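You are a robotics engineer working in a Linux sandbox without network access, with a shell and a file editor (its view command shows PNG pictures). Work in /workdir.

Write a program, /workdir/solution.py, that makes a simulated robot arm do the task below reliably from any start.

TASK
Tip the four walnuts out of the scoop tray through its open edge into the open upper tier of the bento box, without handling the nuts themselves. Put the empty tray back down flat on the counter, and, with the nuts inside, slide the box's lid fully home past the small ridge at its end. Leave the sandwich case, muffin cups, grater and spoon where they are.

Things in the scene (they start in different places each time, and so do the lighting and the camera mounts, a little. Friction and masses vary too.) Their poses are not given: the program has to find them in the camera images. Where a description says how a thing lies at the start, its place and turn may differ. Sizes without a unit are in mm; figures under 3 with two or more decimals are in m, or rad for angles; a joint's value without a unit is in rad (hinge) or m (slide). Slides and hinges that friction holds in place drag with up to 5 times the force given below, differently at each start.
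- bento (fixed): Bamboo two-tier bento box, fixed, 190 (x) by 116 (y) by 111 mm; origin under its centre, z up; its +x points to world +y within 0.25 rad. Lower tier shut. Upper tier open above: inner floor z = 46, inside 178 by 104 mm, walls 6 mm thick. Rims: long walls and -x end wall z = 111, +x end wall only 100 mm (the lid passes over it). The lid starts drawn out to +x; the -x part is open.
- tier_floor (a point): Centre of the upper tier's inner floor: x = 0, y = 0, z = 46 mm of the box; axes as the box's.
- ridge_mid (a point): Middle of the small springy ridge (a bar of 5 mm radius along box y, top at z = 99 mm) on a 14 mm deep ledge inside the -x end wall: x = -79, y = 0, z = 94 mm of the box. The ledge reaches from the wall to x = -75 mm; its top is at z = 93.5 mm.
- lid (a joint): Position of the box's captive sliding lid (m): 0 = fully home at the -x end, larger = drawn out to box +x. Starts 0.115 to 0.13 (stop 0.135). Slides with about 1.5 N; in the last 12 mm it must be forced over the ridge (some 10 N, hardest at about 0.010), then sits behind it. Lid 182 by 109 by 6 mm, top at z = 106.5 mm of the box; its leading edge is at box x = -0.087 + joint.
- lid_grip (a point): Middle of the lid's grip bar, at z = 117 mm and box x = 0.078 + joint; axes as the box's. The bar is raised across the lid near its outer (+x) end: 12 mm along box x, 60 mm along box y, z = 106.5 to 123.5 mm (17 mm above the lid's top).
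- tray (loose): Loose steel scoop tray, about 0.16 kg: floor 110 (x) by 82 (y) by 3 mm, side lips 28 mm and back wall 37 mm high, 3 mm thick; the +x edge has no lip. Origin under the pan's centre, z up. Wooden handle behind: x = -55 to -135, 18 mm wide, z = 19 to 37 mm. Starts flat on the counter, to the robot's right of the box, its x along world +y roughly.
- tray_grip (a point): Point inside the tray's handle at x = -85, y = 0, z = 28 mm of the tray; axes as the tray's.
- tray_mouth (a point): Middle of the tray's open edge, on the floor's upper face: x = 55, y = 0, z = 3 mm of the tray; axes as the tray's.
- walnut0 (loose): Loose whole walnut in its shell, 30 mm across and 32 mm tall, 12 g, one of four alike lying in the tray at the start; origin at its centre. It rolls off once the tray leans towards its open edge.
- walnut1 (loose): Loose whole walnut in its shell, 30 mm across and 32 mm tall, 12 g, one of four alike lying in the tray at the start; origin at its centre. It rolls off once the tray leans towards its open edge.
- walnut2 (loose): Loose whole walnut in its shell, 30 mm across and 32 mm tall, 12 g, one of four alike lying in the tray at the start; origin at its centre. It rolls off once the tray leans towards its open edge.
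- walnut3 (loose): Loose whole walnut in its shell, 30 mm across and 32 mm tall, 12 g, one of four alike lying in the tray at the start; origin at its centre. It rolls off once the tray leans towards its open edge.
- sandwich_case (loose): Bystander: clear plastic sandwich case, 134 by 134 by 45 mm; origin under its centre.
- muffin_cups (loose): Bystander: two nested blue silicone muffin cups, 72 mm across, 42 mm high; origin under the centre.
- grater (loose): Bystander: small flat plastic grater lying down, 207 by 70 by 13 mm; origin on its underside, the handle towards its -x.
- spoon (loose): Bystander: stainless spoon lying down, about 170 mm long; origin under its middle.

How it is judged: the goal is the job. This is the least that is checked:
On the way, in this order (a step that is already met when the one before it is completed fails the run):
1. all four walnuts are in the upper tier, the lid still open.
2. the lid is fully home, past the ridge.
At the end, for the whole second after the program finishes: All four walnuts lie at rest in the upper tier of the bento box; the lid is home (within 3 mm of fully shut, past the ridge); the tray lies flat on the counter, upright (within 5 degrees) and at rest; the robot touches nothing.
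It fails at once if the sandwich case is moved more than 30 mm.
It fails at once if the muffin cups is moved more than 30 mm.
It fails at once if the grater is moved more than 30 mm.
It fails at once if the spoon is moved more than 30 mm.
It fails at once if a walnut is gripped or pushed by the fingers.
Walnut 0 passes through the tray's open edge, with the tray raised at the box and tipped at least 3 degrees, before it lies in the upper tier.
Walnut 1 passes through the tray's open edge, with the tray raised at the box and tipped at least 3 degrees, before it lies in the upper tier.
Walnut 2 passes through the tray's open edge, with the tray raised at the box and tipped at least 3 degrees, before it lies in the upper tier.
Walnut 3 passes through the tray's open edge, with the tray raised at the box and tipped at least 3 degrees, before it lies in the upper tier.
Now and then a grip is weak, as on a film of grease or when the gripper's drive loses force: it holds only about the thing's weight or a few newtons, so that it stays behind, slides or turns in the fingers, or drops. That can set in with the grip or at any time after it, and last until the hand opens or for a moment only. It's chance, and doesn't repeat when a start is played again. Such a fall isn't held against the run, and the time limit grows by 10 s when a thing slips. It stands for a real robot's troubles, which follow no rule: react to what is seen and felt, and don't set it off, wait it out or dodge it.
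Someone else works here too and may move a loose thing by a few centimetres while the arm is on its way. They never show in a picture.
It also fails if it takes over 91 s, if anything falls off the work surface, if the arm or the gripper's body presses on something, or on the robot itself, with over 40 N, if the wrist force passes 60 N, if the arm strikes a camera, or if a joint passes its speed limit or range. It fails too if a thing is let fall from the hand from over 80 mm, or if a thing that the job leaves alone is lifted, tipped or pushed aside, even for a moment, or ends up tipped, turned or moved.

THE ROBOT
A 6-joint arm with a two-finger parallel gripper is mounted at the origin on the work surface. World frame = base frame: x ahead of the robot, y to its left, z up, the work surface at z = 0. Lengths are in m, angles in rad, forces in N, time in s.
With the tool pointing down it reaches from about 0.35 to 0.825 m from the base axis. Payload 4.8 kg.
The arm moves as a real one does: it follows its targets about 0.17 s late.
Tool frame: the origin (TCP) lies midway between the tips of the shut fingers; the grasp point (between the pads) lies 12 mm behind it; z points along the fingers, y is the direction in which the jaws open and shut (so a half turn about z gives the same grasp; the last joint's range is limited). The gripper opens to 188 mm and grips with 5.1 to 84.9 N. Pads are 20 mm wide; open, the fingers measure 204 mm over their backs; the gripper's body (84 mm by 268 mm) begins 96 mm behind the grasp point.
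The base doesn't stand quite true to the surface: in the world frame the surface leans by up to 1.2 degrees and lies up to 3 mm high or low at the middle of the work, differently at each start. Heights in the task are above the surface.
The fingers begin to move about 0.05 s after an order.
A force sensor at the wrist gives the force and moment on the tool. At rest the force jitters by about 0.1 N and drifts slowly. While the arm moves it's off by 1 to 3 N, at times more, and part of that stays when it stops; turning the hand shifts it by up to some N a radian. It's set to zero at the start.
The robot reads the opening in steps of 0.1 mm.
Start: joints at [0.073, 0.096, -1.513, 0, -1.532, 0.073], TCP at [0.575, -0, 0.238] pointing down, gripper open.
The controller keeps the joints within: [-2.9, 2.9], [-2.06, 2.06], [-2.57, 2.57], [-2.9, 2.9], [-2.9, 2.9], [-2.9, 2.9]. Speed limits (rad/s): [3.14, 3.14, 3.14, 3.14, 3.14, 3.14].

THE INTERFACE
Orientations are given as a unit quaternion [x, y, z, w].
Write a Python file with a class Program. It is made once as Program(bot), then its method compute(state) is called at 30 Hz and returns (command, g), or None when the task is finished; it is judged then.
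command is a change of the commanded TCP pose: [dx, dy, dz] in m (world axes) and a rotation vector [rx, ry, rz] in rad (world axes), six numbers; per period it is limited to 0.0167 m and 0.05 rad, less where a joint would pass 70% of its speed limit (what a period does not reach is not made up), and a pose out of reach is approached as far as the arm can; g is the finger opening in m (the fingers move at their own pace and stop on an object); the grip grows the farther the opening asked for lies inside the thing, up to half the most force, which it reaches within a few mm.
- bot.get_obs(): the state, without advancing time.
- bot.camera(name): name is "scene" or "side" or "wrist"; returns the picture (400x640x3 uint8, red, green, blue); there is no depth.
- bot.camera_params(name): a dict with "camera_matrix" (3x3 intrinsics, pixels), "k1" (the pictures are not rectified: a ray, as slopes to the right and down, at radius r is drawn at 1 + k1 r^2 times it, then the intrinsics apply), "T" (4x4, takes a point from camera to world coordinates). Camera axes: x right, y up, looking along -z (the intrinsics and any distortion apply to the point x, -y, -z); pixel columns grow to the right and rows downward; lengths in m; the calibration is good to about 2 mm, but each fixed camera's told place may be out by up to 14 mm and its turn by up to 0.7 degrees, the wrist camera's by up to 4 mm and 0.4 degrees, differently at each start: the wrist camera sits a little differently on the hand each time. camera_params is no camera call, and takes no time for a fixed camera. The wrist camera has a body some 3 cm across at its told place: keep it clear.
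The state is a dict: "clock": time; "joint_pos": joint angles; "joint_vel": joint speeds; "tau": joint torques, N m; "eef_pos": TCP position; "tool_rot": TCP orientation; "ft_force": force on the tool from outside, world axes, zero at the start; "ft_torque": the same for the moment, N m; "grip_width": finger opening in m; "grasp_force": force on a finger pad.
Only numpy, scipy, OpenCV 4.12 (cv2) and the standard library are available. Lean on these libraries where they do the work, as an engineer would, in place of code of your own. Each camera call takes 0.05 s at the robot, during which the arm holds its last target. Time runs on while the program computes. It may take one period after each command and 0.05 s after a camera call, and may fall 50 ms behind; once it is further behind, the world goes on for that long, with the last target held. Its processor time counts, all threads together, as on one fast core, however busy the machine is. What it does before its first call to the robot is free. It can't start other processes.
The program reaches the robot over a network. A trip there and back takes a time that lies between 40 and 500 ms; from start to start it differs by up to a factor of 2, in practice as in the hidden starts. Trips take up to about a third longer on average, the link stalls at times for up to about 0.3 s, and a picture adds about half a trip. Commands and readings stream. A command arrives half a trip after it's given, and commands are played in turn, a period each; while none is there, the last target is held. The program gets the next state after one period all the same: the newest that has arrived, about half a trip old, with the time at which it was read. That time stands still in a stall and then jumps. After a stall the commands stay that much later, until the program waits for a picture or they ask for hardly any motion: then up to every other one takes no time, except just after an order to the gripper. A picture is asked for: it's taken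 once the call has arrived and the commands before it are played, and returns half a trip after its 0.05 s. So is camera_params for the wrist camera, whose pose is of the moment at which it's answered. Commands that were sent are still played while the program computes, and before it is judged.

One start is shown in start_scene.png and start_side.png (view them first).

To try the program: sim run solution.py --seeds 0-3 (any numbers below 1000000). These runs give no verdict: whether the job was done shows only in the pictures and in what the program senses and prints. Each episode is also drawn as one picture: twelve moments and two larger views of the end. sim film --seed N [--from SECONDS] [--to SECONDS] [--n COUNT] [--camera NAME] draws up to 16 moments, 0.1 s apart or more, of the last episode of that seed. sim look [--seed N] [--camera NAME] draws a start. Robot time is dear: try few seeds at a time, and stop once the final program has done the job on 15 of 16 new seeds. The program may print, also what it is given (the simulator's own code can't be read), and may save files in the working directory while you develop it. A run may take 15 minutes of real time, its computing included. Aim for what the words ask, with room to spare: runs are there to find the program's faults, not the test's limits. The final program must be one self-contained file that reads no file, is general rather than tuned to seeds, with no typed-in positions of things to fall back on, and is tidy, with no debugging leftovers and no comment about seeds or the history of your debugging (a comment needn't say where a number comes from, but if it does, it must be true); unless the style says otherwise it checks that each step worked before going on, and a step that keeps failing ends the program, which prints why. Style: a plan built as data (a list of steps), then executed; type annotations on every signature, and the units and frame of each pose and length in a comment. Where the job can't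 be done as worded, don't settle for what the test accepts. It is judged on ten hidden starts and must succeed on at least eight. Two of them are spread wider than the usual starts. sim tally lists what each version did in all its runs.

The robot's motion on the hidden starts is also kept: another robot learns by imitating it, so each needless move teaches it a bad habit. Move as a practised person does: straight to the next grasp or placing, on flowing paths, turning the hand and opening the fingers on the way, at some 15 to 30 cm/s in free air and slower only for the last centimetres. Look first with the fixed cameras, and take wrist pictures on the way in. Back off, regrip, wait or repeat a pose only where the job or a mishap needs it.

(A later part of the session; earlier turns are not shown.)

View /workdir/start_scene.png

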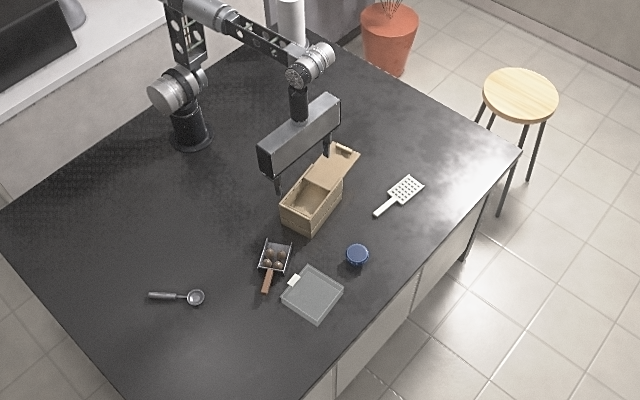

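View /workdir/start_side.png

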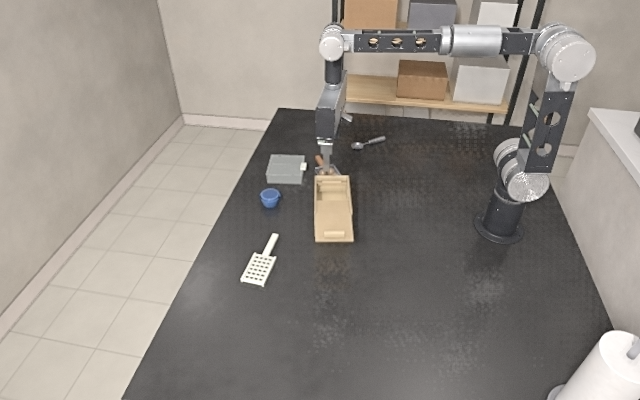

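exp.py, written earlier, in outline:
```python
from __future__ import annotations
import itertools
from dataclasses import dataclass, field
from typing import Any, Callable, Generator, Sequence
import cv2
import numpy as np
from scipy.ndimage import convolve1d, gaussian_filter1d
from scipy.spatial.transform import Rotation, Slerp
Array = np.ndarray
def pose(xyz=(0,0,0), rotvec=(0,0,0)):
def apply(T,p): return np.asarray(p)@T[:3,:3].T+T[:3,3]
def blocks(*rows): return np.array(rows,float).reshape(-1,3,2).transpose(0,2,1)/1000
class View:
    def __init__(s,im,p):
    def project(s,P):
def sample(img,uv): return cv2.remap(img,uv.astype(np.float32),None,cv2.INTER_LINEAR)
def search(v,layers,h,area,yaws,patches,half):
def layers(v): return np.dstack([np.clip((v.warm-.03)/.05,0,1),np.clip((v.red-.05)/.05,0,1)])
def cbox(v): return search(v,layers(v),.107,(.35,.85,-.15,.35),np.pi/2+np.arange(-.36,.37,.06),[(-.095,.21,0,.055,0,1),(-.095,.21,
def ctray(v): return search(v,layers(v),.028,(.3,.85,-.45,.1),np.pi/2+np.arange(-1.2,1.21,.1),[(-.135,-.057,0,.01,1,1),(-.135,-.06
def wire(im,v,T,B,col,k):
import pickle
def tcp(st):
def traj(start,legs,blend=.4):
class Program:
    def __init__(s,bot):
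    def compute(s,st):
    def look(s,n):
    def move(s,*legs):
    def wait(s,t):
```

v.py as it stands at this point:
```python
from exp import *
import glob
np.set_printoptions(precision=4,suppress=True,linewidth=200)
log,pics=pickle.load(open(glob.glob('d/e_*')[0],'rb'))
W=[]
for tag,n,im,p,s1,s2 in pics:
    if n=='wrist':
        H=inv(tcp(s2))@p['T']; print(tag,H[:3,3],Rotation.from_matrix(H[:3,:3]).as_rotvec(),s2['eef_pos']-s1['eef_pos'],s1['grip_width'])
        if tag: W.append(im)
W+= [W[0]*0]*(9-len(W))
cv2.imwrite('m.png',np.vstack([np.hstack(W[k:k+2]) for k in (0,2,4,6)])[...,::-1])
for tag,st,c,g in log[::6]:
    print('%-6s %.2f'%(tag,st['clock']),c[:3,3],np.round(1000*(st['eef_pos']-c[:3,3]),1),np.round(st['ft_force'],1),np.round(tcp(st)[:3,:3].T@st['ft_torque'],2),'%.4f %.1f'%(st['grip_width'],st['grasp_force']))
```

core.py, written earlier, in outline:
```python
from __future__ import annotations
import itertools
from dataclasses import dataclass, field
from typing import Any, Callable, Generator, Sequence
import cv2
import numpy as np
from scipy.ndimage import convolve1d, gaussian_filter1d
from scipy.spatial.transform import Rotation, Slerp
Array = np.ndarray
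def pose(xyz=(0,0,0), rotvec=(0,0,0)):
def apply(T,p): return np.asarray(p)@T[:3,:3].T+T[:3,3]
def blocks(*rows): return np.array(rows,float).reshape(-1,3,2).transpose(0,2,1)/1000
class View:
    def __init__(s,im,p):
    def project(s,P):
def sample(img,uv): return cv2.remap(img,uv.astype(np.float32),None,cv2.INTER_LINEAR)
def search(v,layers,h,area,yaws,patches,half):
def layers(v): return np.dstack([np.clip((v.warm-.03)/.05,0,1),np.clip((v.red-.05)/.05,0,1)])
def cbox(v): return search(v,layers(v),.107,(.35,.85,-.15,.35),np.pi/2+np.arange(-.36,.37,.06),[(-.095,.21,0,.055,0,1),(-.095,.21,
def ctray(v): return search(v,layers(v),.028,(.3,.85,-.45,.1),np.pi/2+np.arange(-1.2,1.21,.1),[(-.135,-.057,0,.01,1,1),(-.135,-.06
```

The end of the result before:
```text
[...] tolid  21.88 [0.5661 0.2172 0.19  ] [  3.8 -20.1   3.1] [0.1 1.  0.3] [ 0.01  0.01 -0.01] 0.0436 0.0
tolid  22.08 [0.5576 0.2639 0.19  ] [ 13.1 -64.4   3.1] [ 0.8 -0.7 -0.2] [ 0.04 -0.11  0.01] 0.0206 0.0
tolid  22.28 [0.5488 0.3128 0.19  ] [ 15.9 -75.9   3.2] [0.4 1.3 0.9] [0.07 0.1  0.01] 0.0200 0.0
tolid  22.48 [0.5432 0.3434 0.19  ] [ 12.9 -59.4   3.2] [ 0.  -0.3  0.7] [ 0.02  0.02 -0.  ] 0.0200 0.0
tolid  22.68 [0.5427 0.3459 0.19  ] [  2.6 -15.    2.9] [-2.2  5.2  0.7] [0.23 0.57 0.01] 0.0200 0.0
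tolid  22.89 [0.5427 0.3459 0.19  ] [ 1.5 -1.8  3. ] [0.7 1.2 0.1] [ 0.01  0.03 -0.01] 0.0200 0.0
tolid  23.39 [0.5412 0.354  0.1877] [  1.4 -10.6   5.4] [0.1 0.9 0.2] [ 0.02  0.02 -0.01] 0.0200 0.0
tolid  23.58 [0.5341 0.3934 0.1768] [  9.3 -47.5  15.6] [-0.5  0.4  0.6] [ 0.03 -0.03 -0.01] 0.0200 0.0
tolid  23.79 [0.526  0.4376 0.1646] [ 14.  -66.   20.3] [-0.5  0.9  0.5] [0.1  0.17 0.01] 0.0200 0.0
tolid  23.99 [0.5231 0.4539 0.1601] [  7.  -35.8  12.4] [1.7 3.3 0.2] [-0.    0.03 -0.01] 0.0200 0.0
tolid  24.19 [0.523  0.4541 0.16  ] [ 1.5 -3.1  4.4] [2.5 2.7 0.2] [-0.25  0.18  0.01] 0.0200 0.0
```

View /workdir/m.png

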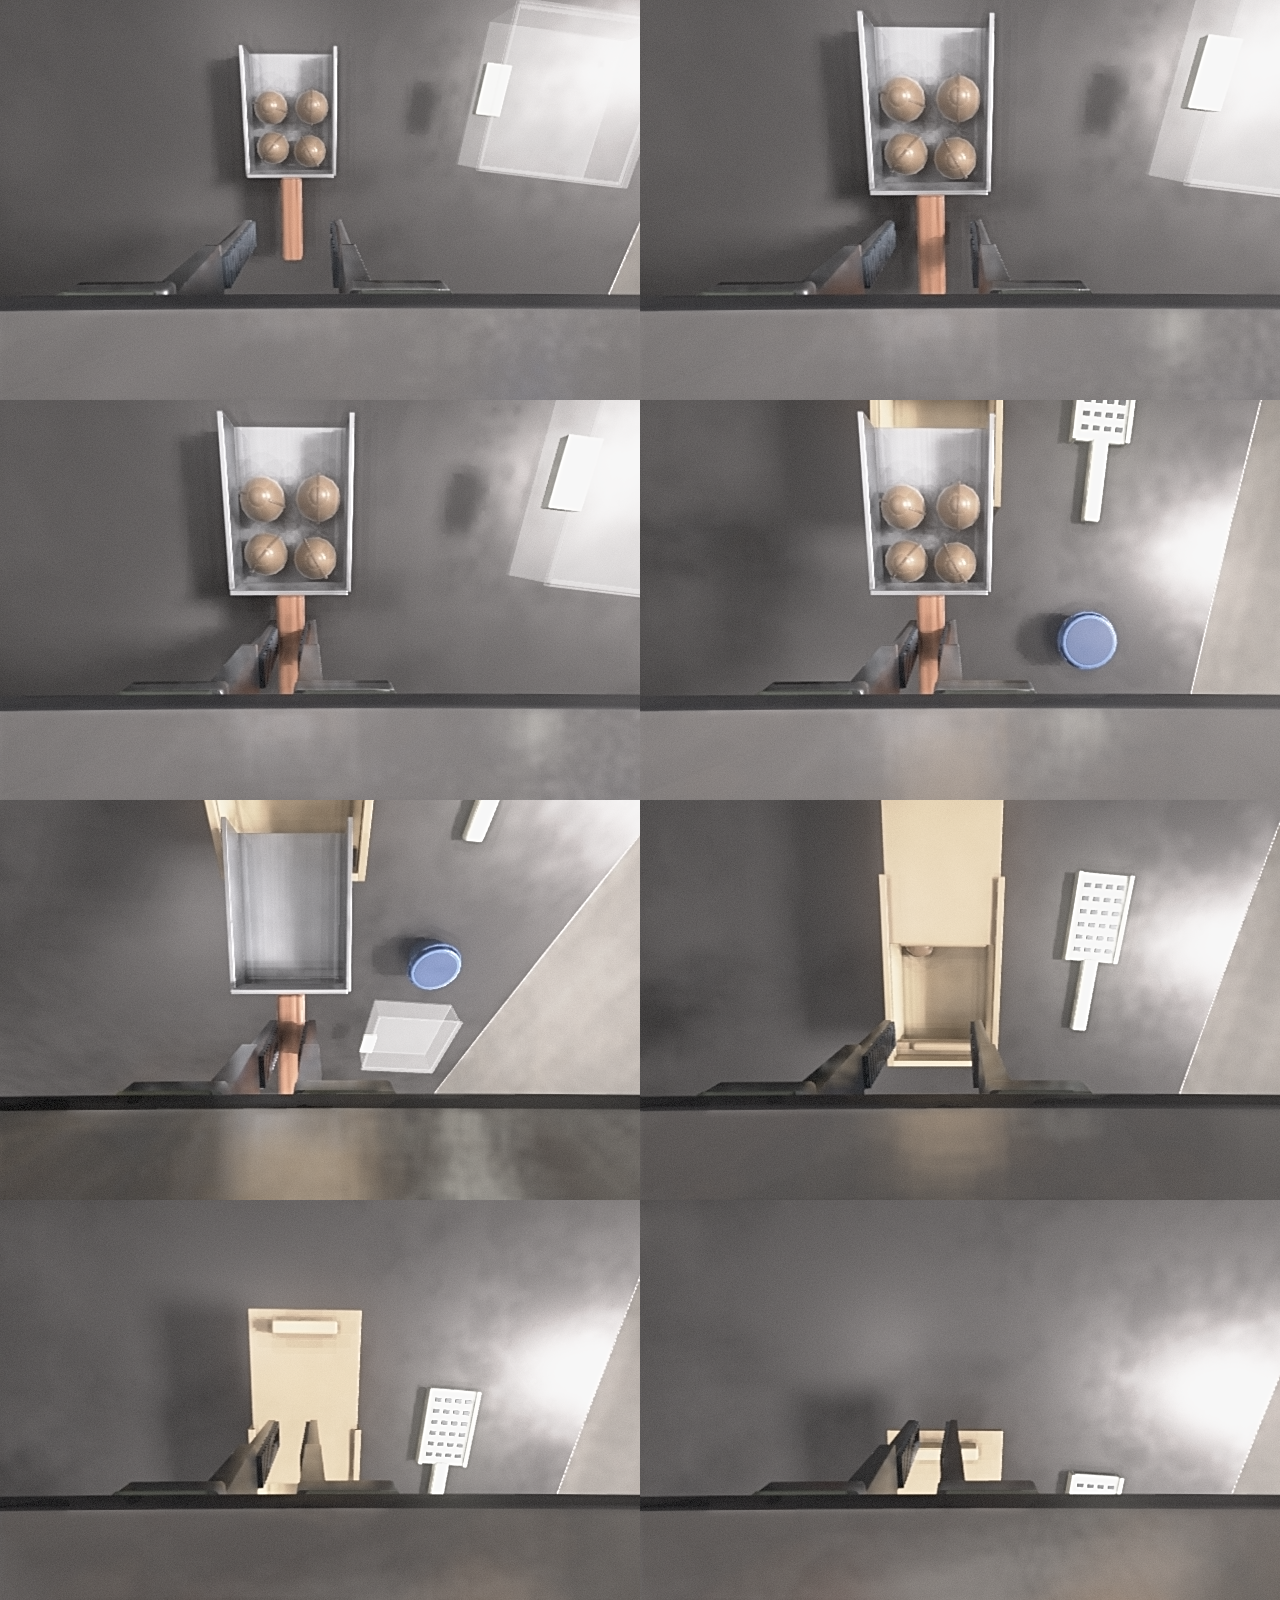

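```bash
cd /workdir; cat > v.py <<'E'
from exp import *
import glob
log,pics=pickle.load(open(glob.glob('d/e_*')[0],'rb'))
L=[]
for f in sorted(glob.glob('d/p_*.pkl')):
    D=pickle.load(open(f,'rb')); L.append((D['wrist'][0],D['wrist'][1],D['st']))
W=[p for p in pics if p[1]=='wrist']
L+=[(W[i][2],W[i][3],W[i][5]) for i in (1,7)]
R=[]
for im,p,st in L:
    v=View(im,p); k=6; big=cv2.resize((255*(im/255)**.7).astype(np.uint8),None,fx=k,fy=k,interpolation=cv2.INTER_CUBIC); w=st['grip_width']*500
    wire(big,v,tcp(st),blocks((-10,10,w,w+8,-45,0),(-10,10,-w-8,-w,-45,0)),(0,255,0),k)
    r=[]
    for s in (-1,1):
        u=int(v.project(apply(tcp(st),[0,s*w/1000,0]))[0])+s*30
        r.append(big[212*k:282*k,(u-55)*k:(u+55)*k])
    R.append(np.hstack(r))
cv2.imwrite('m.png',np.vstack(R)[...,::-1])
E
python3 v.py
```

View /workdir/m.png

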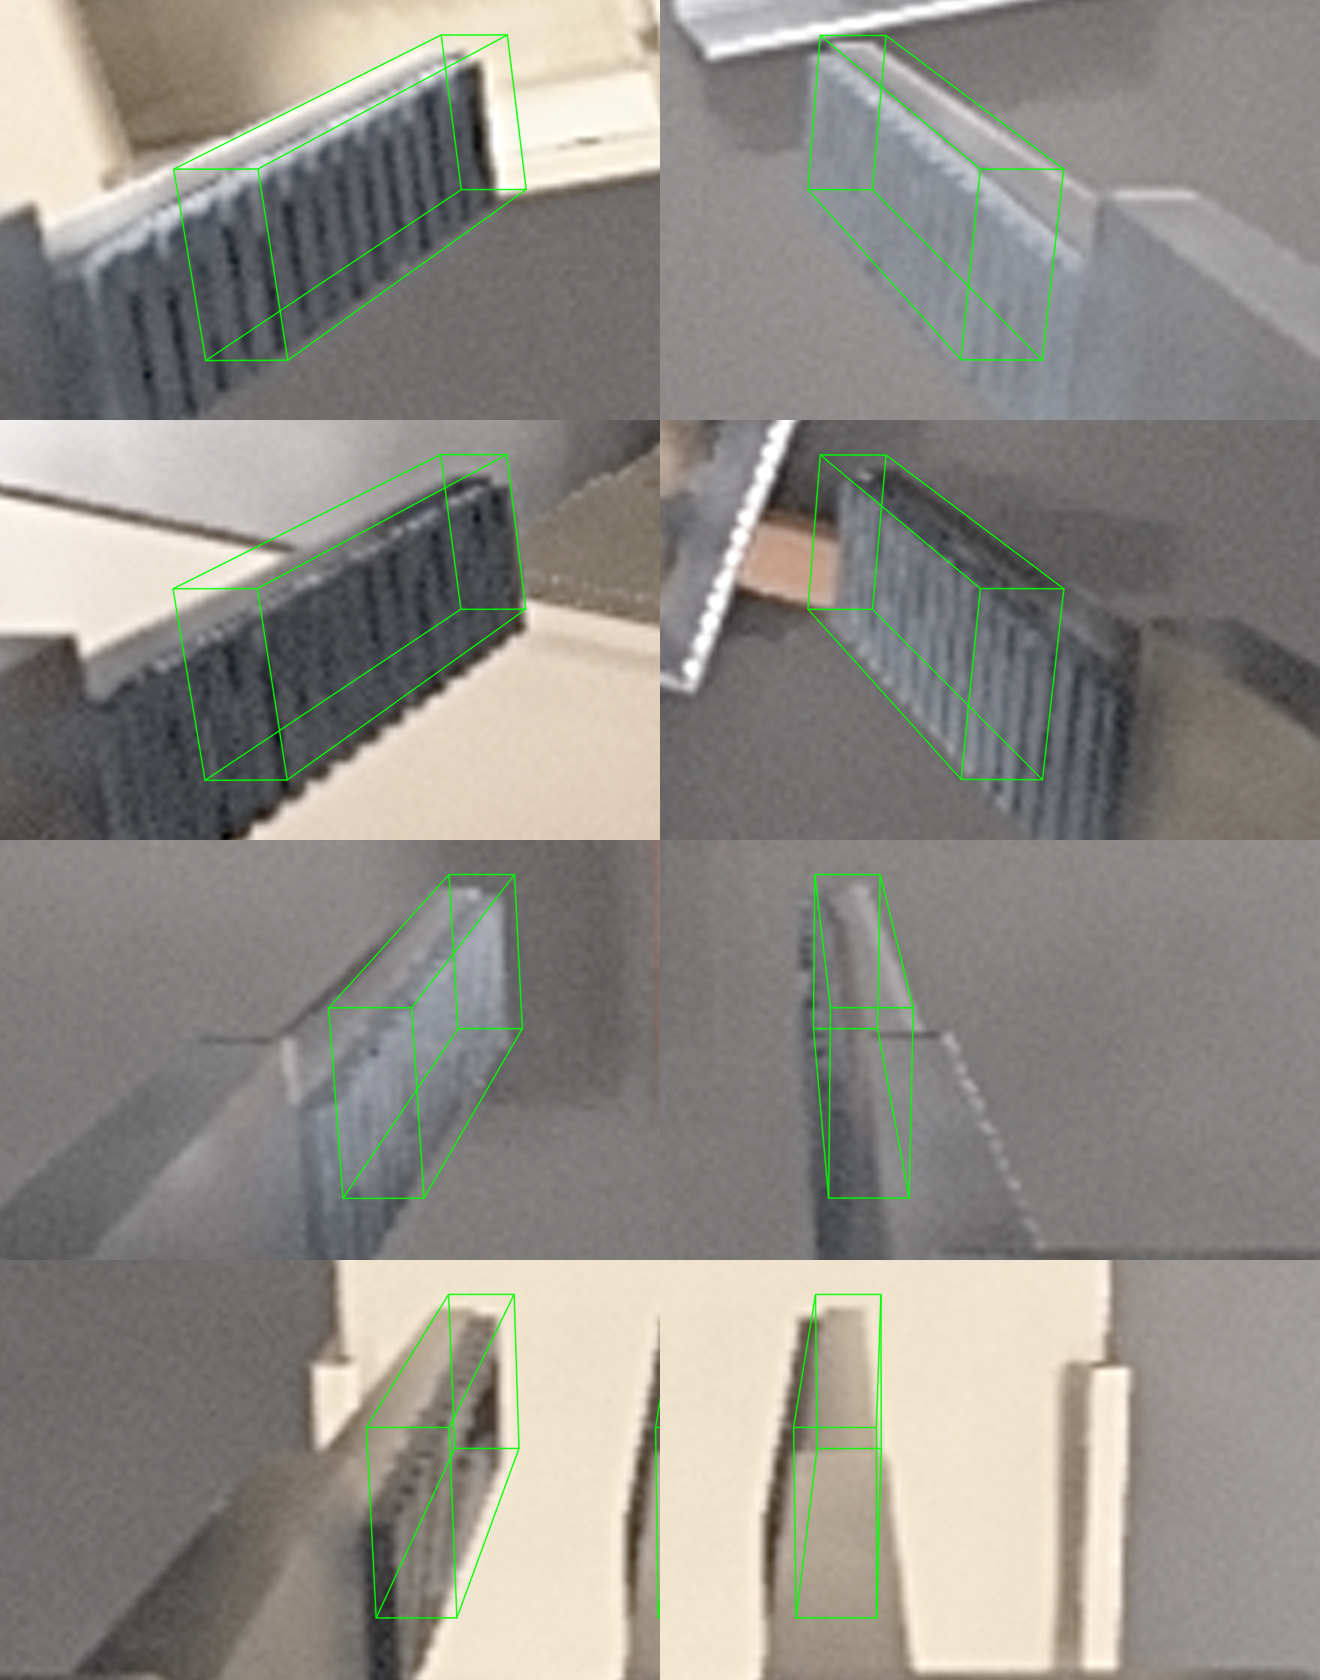

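```bash
cd /workdir; cat > part1.py <<'E'
"""Tip four walnuts from a scoop tray into a bento box, put the tray back, and shut the lid.

Units: m, rad, N and s, unless a comment says mm or px.
A pose is a 4x4 matrix; "a in b" takes points from frame a to frame b.
Frames: world (the robot's base), tool (at the TCP, z along the fingers, y along the jaws),
box and tray (origin under the centre, z up, +x towards the drawn-out lid or the open edge).
The job is the list PLAN near the end of the file, which Program executes.
"""
from __future__ import annotations

import itertools
from collections import deque
from dataclasses import dataclass
from typing import Any, Callable, Generator, Sequence

import cv2
import numpy as np
from numpy.linalg import inv, norm
from numpy.typing import ArrayLike
from scipy.ndimage import convolve1d
from scipy.optimize import least_squares
from scipy.spatial.transform import Rotation, Slerp

Array = np.ndarray
State = dict[str, Any]
Command = tuple[Array, float]  # TCP change (m and rad, world axes), finger opening (m)
Action = Generator[Command, None, Any]


# ---------------------------------------------------------------- geometry

def pose(xyz: ArrayLike = (0, 0, 0), rotvec: ArrayLike = (0, 0, 0)) -> Array:
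    """Pose, or stack of poses, from a place (m) and a rotation vector (rad) in the parent frame."""
    turn = Rotation.from_rotvec(rotvec).as_matrix()
    out = np.zeros(turn.shape[:-2] + (4, 4))
    out[..., :3, :3], out[..., :3, 3], out[..., 3, 3] = turn, xyz, 1
    return out


def apply(frame: Array, points: ArrayLike) -> Array:
    """Points (m) of a frame, or of each of a stack of frames, in the parent frame."""
    shift = frame[:3, 3] if frame.ndim == 2 else frame[:, None, :3, 3]
    return np.asarray(points) @ np.swapaxes(frame[..., :3, :3], -1, -2) + shift


def raised(frame: Array, height: float) -> Array:
    """A pose in the world, lifted by height (m) along world z."""
    return pose((0, 0, height)) @ frame


def pitched(angle: float, pivot: Array) -> Array:
    """A turn by angle (rad; positive lowers +x) about the y axis through pivot (m, same frame)."""
    return pose(pivot, (0, angle, 0)) @ pose(-pivot)


def turn_between(a: Array, b: Array) -> Array:
    """Rotation vector (rad, parent axes) that turns pose a into pose b."""
    return Rotation.from_matrix(b[:3, :3] @ a[:3, :3].T).as_rotvec()


def spread(reach: float, step: float) -> Array:
    """Values from -reach to reach, step apart, zero among them."""
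    count = round(reach / step)
    return np.arange(-count, count + 1) * step


def planar_shifts(reach: float, step: float, yaws: ArrayLike = (0,)) -> Array:
    """Stack of poses: a grid in x and y (m) of a thing's own frame, at each of the yaws (rad)."""
    grid = np.meshgrid(spread(reach, step), spread(reach, step), 0, 0, 0, yaws)
    rows = np.stack(grid, -1).reshape(-1, 6)
    return pose(rows[:, :3], rows[:, 3:])


def blocks(*rows: Sequence[float]) -> Array:
    """Cuboids as [block, low or high corner, axis] in m, from rows (x0, x1, y0, y1, z0, z1) in mm."""
    return np.array(rows, float).reshape(-1, 3, 2).transpose(0, 2, 1) / 1000


@dataclass(frozen=True)
class Solid:
    """A thing modelled as a union of cuboids."""
    frame: Array  # the thing in the world
    shape: Array  # cuboids, m, the thing's own frame

    def hit(self, eye: Array, points: Array) -> Array:
        """Share of the way from eye to each point (m, world) at which the ray enters; inf if never."""
        back = inv(self.frame)
        origin = apply(back, eye)
        cuts = (self.shape - origin) / (apply(back, points) - origin + 1e-12)[:, None, None]
        enter, leave = cuts.min(2).max(2), cuts.max(2).min(2)
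        return np.where((enter < leave) & (enter > 0), enter, np.inf).min(1)

    def edges(self) -> tuple[Array, Array]:
        """Points (m) along the convex edges, and the edges' directions, in the thing's frame."""
        points, axes = [], []
        for (low, high), axis in itertools.product(self.shape, range(3)):
            count = max(1, round((high[axis] - low[axis]) / 0.005))
            ticks = [(low[i], high[i]) for i in range(3)]
            ticks[axis] = np.linspace(low[axis], high[axis], 2 * count + 1)[1::2]
            points += itertools.product(*ticks)
            axes += [axis] * (4 * count)
        points, along = np.array(points), np.eye(3)[axes]
        octants = points[:, None, None] + 1e-4 * np.array(list(itertools.product((-1, 1), repeat=3)))[:, None]
        filled = ((octants > self.shape[:, 0]) & (octants < self.shape[:, 1])).all(3).any(2).sum(1)
        return points[filled == 2], along[filled == 2]


# Shapes, written in mm. Box frame (the lid as it lies when home):
BOX = blocks((-95, 95, -58, 58, 0, 100), (-95, 95, -58, -52, 100, 111),
             (-95, 95, 52, 58, 100, 111), (-95, -89, -52, 52, 100, 111))
LID = blocks((-87, 95, -54.5, 54.5, 100.5, 106.5), (72, 84, -30, 30, 106.5, 123.5))
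# Tray frame: handle, floor, two lips, back wall.
TRAY = blocks((-135, -55, -9, 9, 19, 37), (-55, 55, -41, 41, 0, 3), (-52, 55, -41, -38, 3, 28),
              (-52, 55, 38, 41, 3, 28), (-55, -52, -41, 41, 3, 37))


def box_solid(box: Array, lid: float) -> Solid:
    """The box (pose in the world) with its lid drawn out by lid (m along box x)."""
    return Solid(box, np.vstack([BOX, LID + (lid, 0, 0)]))


def hand_solid(tool: Array, opening: float) -> Solid:
    """The parts of the hand (tool in the world; opening in m) that block the wrist camera's view."""
    y = 500 * opening - 4  # mm, tool frame: the pads' faces, less a margin
    return Solid(tool, blocks((-14, 14, y, y + 18, -62, 2), (-14, 14, -y - 18, -y, -62, 2),
                              (-20, 20, y, y + 32, -110, -58), (-20, 20, -y - 32, -y, -110, -58),
                              (-60, 20, -140, 140, -150, -106)))


# ---------------------------------------------------------------- vision

class View:
    """A picture with its calibration and its colour maps."""

    def __init__(self, image: Array, params: dict[str, Any], hand: Solid) -> None:
        self.matrix, self.k1 = np.asarray(params["camera_matrix"]), params["k1"]
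        self.eye = np.asarray(params["T"])[:3, 3]  # m, world
        self.from_world = inv(params["T"])  # the world in the camera
        self.hand = hand
        r, g, b = cv2.split(cv2.GaussianBlur(image.astype(np.float32), (0, 0), 0.7))
        warm, red = (r - b) / (r + b + 20), (r - g) / (r + g + 20)
        # 0 to 1: wood is the bamboo, the handle and the nuts; red is mainly the handle.
        self.wood = np.clip((warm - np.median(warm[::4, ::4]) - 0.025) / 0.06, 0, 1)
        self.red = np.clip((red - np.median(red[::4, ::4]) - 0.05) / 0.05, 0, 1)
        self.light = np.log(r + g + b + 60)

    def project(self, points: Array) -> Array:
        """Pixels (column, row) of points (m, world)."""
        local = apply(self.from_world, points)
        slopes = local[..., :2] * (1, -1) / np.maximum(-local[..., 2:], 1e-3)
        slopes *= 1 + self.k1 * np.minimum((slopes ** 2).sum(-1, keepdims=True), 2)
        return slopes @ self.matrix[:2, :2].T + self.matrix[:2, 2]

    def sees(self, points: Array, solids: Sequence[Solid]) -> Array:
        """Which points (m, world) are in the picture, hidden by neither the hand nor the solids."""
        pixels = self.project(points)
        seen = ((pixels > 3) & (pixels < np.array(self.light.shape[::-1]) - 4)).all(1)
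        for solid in (self.hand, *solids):
            seen[seen] = solid.hit(self.eye, points[seen]) > 0.9995
        return seen


def sample(layer: Array, pixels: Array) -> Array:
    """A map's values at a 2-D array of pixels."""
    return cv2.remap(layer, pixels.astype(np.float32), None, cv2.INTER_LINEAR, borderMode=cv2.BORDER_REPLICATE)


@dataclass(frozen=True)
class Pattern:
    """How a thing's colours look from above."""
    height: float  # m above the counter at which the colours lie
    reach: float  # m, half the template's side
    cell: float  # m per cell of the search
    yaws: Array  # rad, the thing's +x from world +x
    patches: Sequence[Sequence[float]]  # x0, x1, |y|0, |y|1 (mm, own frame), weights of wood and red


BOX_PATTERN = Pattern(0.107, 0.26, 0.006, np.pi / 2 + spread(0.42, 0.06), (
    (-95, 210, 0, 55, 1, 0), (-95, 210, 60, 85, -0.3, 0),
    (-115, -98, 0, 55, -0.15, 0), (228, 245, 0, 55, -0.15, 0)))
TRAY_PATTERN = Pattern(0.028, 0.168, 0.004, np.pi / 2 + spread(1.3, 0.1), (
    (-135, -57, 0, 10, 0, 1), (-135, -60, 16, 30, -0.6, 0), (-160, -142, 0, 20, -0.3, 0),
    (-50, 20, 0, 35, 0.5, 0), (-50, 20, 0, 12, 0, -0.3), (-50, 50, 45, 60, -0.3, 0)))


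def top_view(view: View, centre: ArrayLike, reach: float, cell: float, height: float) -> tuple[Array, Array]:
    """A level square grid about centre (all in m, world), and the wood and red maps on it."""
    ticks = spread(reach, cell)
    grid = np.stack(np.meshgrid(centre[0] + ticks, centre[1] + ticks, height), -1)[:, :, 0]
    return grid, sample(np.dstack([view.wood, view.red]), view.project(grid))


def search(view: View, pattern: Pattern, centre: ArrayLike, reach: float) -> Array | None:
    """Rough pose in the world of a thing standing within reach (m) of centre (m, world), if seen."""
    grid, colours = top_view(view, centre, reach + pattern.reach, pattern.cell, pattern.height)
    ticks = spread(pattern.reach, pattern.cell)
    cells = np.stack(np.meshgrid(ticks, ticks, 0), -1)[:, :, 0] * 1000  # mm, world axes
    best, found = 0.4, None
    for yaw in pattern.yaws:
        x, y, _ = np.moveaxis(apply(pose(rotvec=(0, 0, -yaw)), cells), -1, 0)
        template = np.zeros(x.shape + (2,), np.float32)
        for x0, x1, y0, y1, *weights in pattern.patches:
            patch = (x > x0) & (x < x1) & (abs(y) >= y0) & (abs(y) < y1)
            template[patch] += np.array(weights) / patch.sum()
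        _, score, _, (column, row) = cv2.minMaxLoc(cv2.matchTemplate(colours, template, cv2.TM_CCORR))
        if score > best:
            place = grid[row + len(ticks) // 2, column + len(ticks) // 2] * (1, 1, 0)
            best, found = score, pose(place, (0, 0, yaw))
    return found


@dataclass(frozen=True)
class Fit:
    """The result of laying a model's edges over a picture."""
    frame: Array  # the thing in the world
    slide: float  # m along the thing's x: how much further out its sliding part is
    support: float  # share of the edge points in view that lie on an edge of the picture


class EdgeFitter:
    """Fits a solid to a picture: a wooden one by its outline, any other by all its edges."""

    def __init__(self, view: View, shape: Array, wooden: bool, others: Sequence[Solid] = (),
                 sliding: Array | None = None) -> None:
        self.view, self.shape, self.wooden, self.others = view, shape, wooden, others
        self.points, self.along = Solid(np.eye(4), shape).edges()  # m, the thing's frame
        self.slides = np.zeros_like(self.points)
        for low, high in () if sliding is None else sliding:
            self.slides[((self.points > low - 1e-6) & (self.points < high + 1e-6)).all(1), 0] = 1

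    def visible(self, frame: Array) -> tuple[Array, Array]:
        """Indices of the edge points to use at a pose in the world, and their normals in the picture."""
        view, solid = self.view, Solid(frame, self.shape)
        index = np.flatnonzero(view.sees(apply(frame, self.points), (solid, *self.others)))
        points, along = apply(frame, self.points[index]), self.along[index] @ frame[:3, :3].T
        aside = np.cross(along, points - view.eye)
        aside *= 0.0005 / (norm(aside, axis=1, keepdims=True) + 1e-12)
        left, right = (np.isinf(solid.hit(view.eye, points + side * aside)) for side in (1, -1))
        aside[right] *= -1
        pixels = view.project(points)
        normals = (view.project(points + 1e-3 * along) - pixels)[:, ::-1] * (1, -1)
        normals *= np.sign((normals * (view.project(points + aside) - pixels)).sum(1, keepdims=True))
        normals /= norm(normals, axis=1, keepdims=True) + 1e-12
        keep = left | right | (not self.wooden)
        return index[keep], normals[keep]

    def strength(self, pixels: Array, normals: Array, gap: float) -> Array:
        """Contrast across edges at pixels, between points gap (px) to either side."""
        view = self.view
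        step = abs(sample(view.light, pixels - gap * normals) - sample(view.light, pixels + gap * normals))
        inside, outside = (sample(view.wood, pixels + side * (gap + 1) * normals) for side in (-1, 1))
        if self.wooden:
            return np.maximum(inside - outside, 0) * (step + 0.2)
        return step + 0.1 * abs(inside - outside)

    def best_of(self, frame: Array, changes: Array) -> Array:
        """The pose in the world that matches best, of frame after each of the changes (own frame)."""
        index, normals = self.visible(frame)
        if len(index) < 10:
            return frame
        stride = 1 + len(index) // 120
        frames = frame @ changes
        pixels = self.view.project(apply(frames, self.points[index[::stride]]))
        return frames[np.sqrt(self.strength(pixels, normals[::stride], 1.5)).sum(1).argmax()]

    def refine(self, prior: Array, start: Array, sigma: ArrayLike, windows: Sequence[float]) -> Fit:
        """Snap to the nearest edges within each window (px) in turn, from start, drawn towards prior.

        Both are poses in the world. sigma is the prior's spread in the thing's frame:
        x, y, z (m), the turns about them (rad), and the sliding part's travel (m).
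        """
        def misses(values: Array) -> Array:
            change = values * sigma
            points = apply(prior @ pose(change[:3], change[3:6]), self.points[index] + change[6] * self.slides[index])
            return ((self.view.project(points) - targets) * normals).sum(1)  # px

        def residuals(values: Array) -> Array:
            miss = misses(values)
            return np.r_[np.sign(miss) * np.sqrt(np.log1p((miss / 0.7) ** 2)), values]

        offset = inv(prior) @ start
        values = np.r_[offset[:3, 3], turn_between(np.eye(4), offset), 0] / sigma
        fit = Fit(start, 0.0, 0.0)
        for window in windows:
            index, normals = self.visible(fit.frame)
            in_view = len(index)
            if in_view < 10:
                return Fit(prior, 0.0, 0.0)
            pixels = self.view.project(apply(fit.frame, self.points[index] + fit.slide * self.slides[index]))
            steps = spread(window, 0.25)
            profile = self.strength(pixels + steps[:, None, None] * normals, normals, 0.75)
            peak = profile.argmax(0)
            keep = (profile.max(0) > 0.04) & (peak > 0) & (peak < len(steps) - 1)
            index, targets, normals = index[keep], (pixels + steps[peak, None] * normals)[keep], normals[keep]
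            values = least_squares(residuals, values, method="lm", xtol=1e-3, ftol=1e-3).x
            change = values * sigma
            fit = Fit(prior @ pose(change[:3], change[3:6]), change[6], (abs(misses(values)) < 1).sum() / in_view)
        return fit
E
cat > v.py <<'E'
from part1 import *
import pickle,glob,time
from core import wire
from exp import tcp
np.set_printoptions(precision=4,suppress=True,linewidth=200)
def mk(im,p,st):
    v=View(im,p,hand_solid(tcp(st),st['grip_width'])); v.im=im; return v
out=[]
def show(n,f,r):
    print(n,r.frame[:3,3],Rotation.from_matrix(r.frame[:3,:3]).as_euler('xyz'),'%.4f %.2f'%(r.slide,r.support),'t %.2f'%time.process_time())
    i,_=f.visible(r.frame); uv=f.view.project(apply(r.frame,f.points[i]+r.slide*f.slides[i]))
    c=(uv.max(0)+uv.min(0))/2; k=480/(np.ptp(uv,axis=0).max()+24); M=np.array([[k,0,240-k*c[0]],[0,k,240-k*c[1]]])
    im=cv2.warpAffine(f.view.im,M,(480,480),flags=cv2.INTER_CUBIC)
    for q in uv*k+M[:,2]: cv2.circle(im,tuple(np.round(q).astype(int)),1,(0,255,0),-1)
    out.append(im)
def fb(n,v,B,lid,sig,reach,others=()):
    f=EdgeFitter(v,box_solid(B,lid).shape,True,others,LID+(lid,0,0)); r=f.refine(B,f.best_of(B,planar_shifts(reach,.002)),sig,(5,3,2)); show(n,f,r); return r.frame,lid+r.slide
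def ft(n,v,T,sig,reach):
    f=EdgeFitter(v,TRAY,False); r=f.refine(T,f.best_of(T,planar_shifts(reach,reach/10,spread(.08,.02))),sig,(2.5,1.5,1.5)); show(n,f,r); return r.frame
for fn in sorted(glob.glob('d/p_*.pkl'))[::-1]:
    D=pickle.load(open(fn,'rb')); V={n:mk(*D[n],D['st']) for n in ('scene','side','wrist')}
    B=search(V['side'],BOX_PATTERN,(.55,.1),.3); T=search(V['scene'],TRAY_PATTERN,(.55,-.15),.3)
    B,l=fb('side',V['side'],B,.122,(.03,.03,.002,.003,.003,.1,.005),.02)
    B,l=fb('wrist',V['wrist'],B,l,(.03,.03,.004,.008,.008,.02,.003),.036)
    T=ft('tray',V['wrist'],T,(.03,.03,.004,.008,.008,.1,1),.03)
log,pics=pickle.load(open(glob.glob('d/e_*')[0],'rb'))
W=[mk(p[2],p[3],p[5]) for p in pics if p[1]=='wrist']
for i in (1,2,3): T=ft('tray%d'%i,W[i],T,(.03,.03,.004,.008,.008,.1,1),.008)
H=inv(W[3].hand.frame)@T
for i in (4,5):
    T=ft('held',W[i],W[i].hand.frame@H,(.01,.003,.01,.01,.2,.01,1),.004); print((inv(W[i].hand.frame)@T)[:3,3],H[:3,3],turn_between(H,inv(W[i].hand.frame)@T))
    fb('box',W[i],B,l,(.005,.005,.003,.005,.005,.01,.001),.01,[Solid(T,TRAY+[[-.003],[.003]])])
for i in (6,7,8): fb('box',W[i],B,l,(.005,.005,.003,.005,.005,.01,.003),.01)
cv2.imwrite('m.png',np.vstack([np.hstack(out[k:k+4]) for k in range(0,16,4)])[...,::-1])
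E
OMP_NUM_THREADS=1 python3 v.py
```

View /workdir/m.png

```text
side [0.4428 0.1173 0.0045] [0.0032 0.0002 1.3235] 0.0053 0.81 t 1.12
wrist [0.445  0.1007 0.0042] [ 0.0036 -0.0123  1.3549] 0.0000 0.77 t 1.20
tray [ 0.5166 -0.0899  0.0075] [ 0.0041 -0.0029  1.3011] 0.0000 0.59 t 1.41
side [0.5637 0.2295 0.0079] [ 0.0002 -0.0005  1.7314] 0.0009 0.60 t 1.76
wrist [0.5625 0.2256 0.0098] [ 0.0162 -0.0002  1.7344] -0.0000 0.84 t 1.84
tray [ 0.5639 -0.186  -0.0004] [ 0.0039 -0.004   1.7921] 0.0000 0.63 t 1.97
tray1 [ 0.5642 -0.1883  0.0006] [ 0.0129 -0.0078  1.7728] 0.0000 0.81 t 2.33
tray2 [ 0.5642 -0.1883  0.0006] [ 0.0129 -0.0078  1.7728] 0.0000 0.69 t 2.46
tray3 [ 0.5603 -0.189   0.0027] [0.0175 0.0048 1.7735] 0.0000 0.66 t 2.58
held [0.58   0.1134 0.1613] [ 0.0168 -0.136   1.7546] 0.0000 0.60 t 2.70
[ 0.0857 -0.0054  0.0171] [ 0.0857 -0.0054  0.0171] [ 0. -0.  0.]
box [0.5613 0.2234 0.0095] [ 0.0163 -0.0006  1.734 ] 0.0000 0.80 t 2.75
held [0.581  0.1237 0.1497] [0.0147 0.4561 1.7616] 0.0000 0.63 t 2.89
[ 0.0876 -0.0026  0.0183] [ 0.0857 -0.0054  0.0171] [-0.0078  0.0486 -0.0069]
box [0.5613 0.2262 0.0062] [ 0.016  -0.0009  1.7345] 0.0000 0.93 t 2.92
box [0.5613 0.2356 0.0127] [ 0.0173 -0.0003  1.7289] 0.0000 0.79 t 2.97
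box [0.5648 0.2239 0.013 ] [ 0.0165 -0.0003  1.738 ] -0.0033 0.93 t 3.01
box [0.5636 0.223  0.0085] [0.0168 0.0002 1.7399] -0.0010 0.75 t 3.05
```

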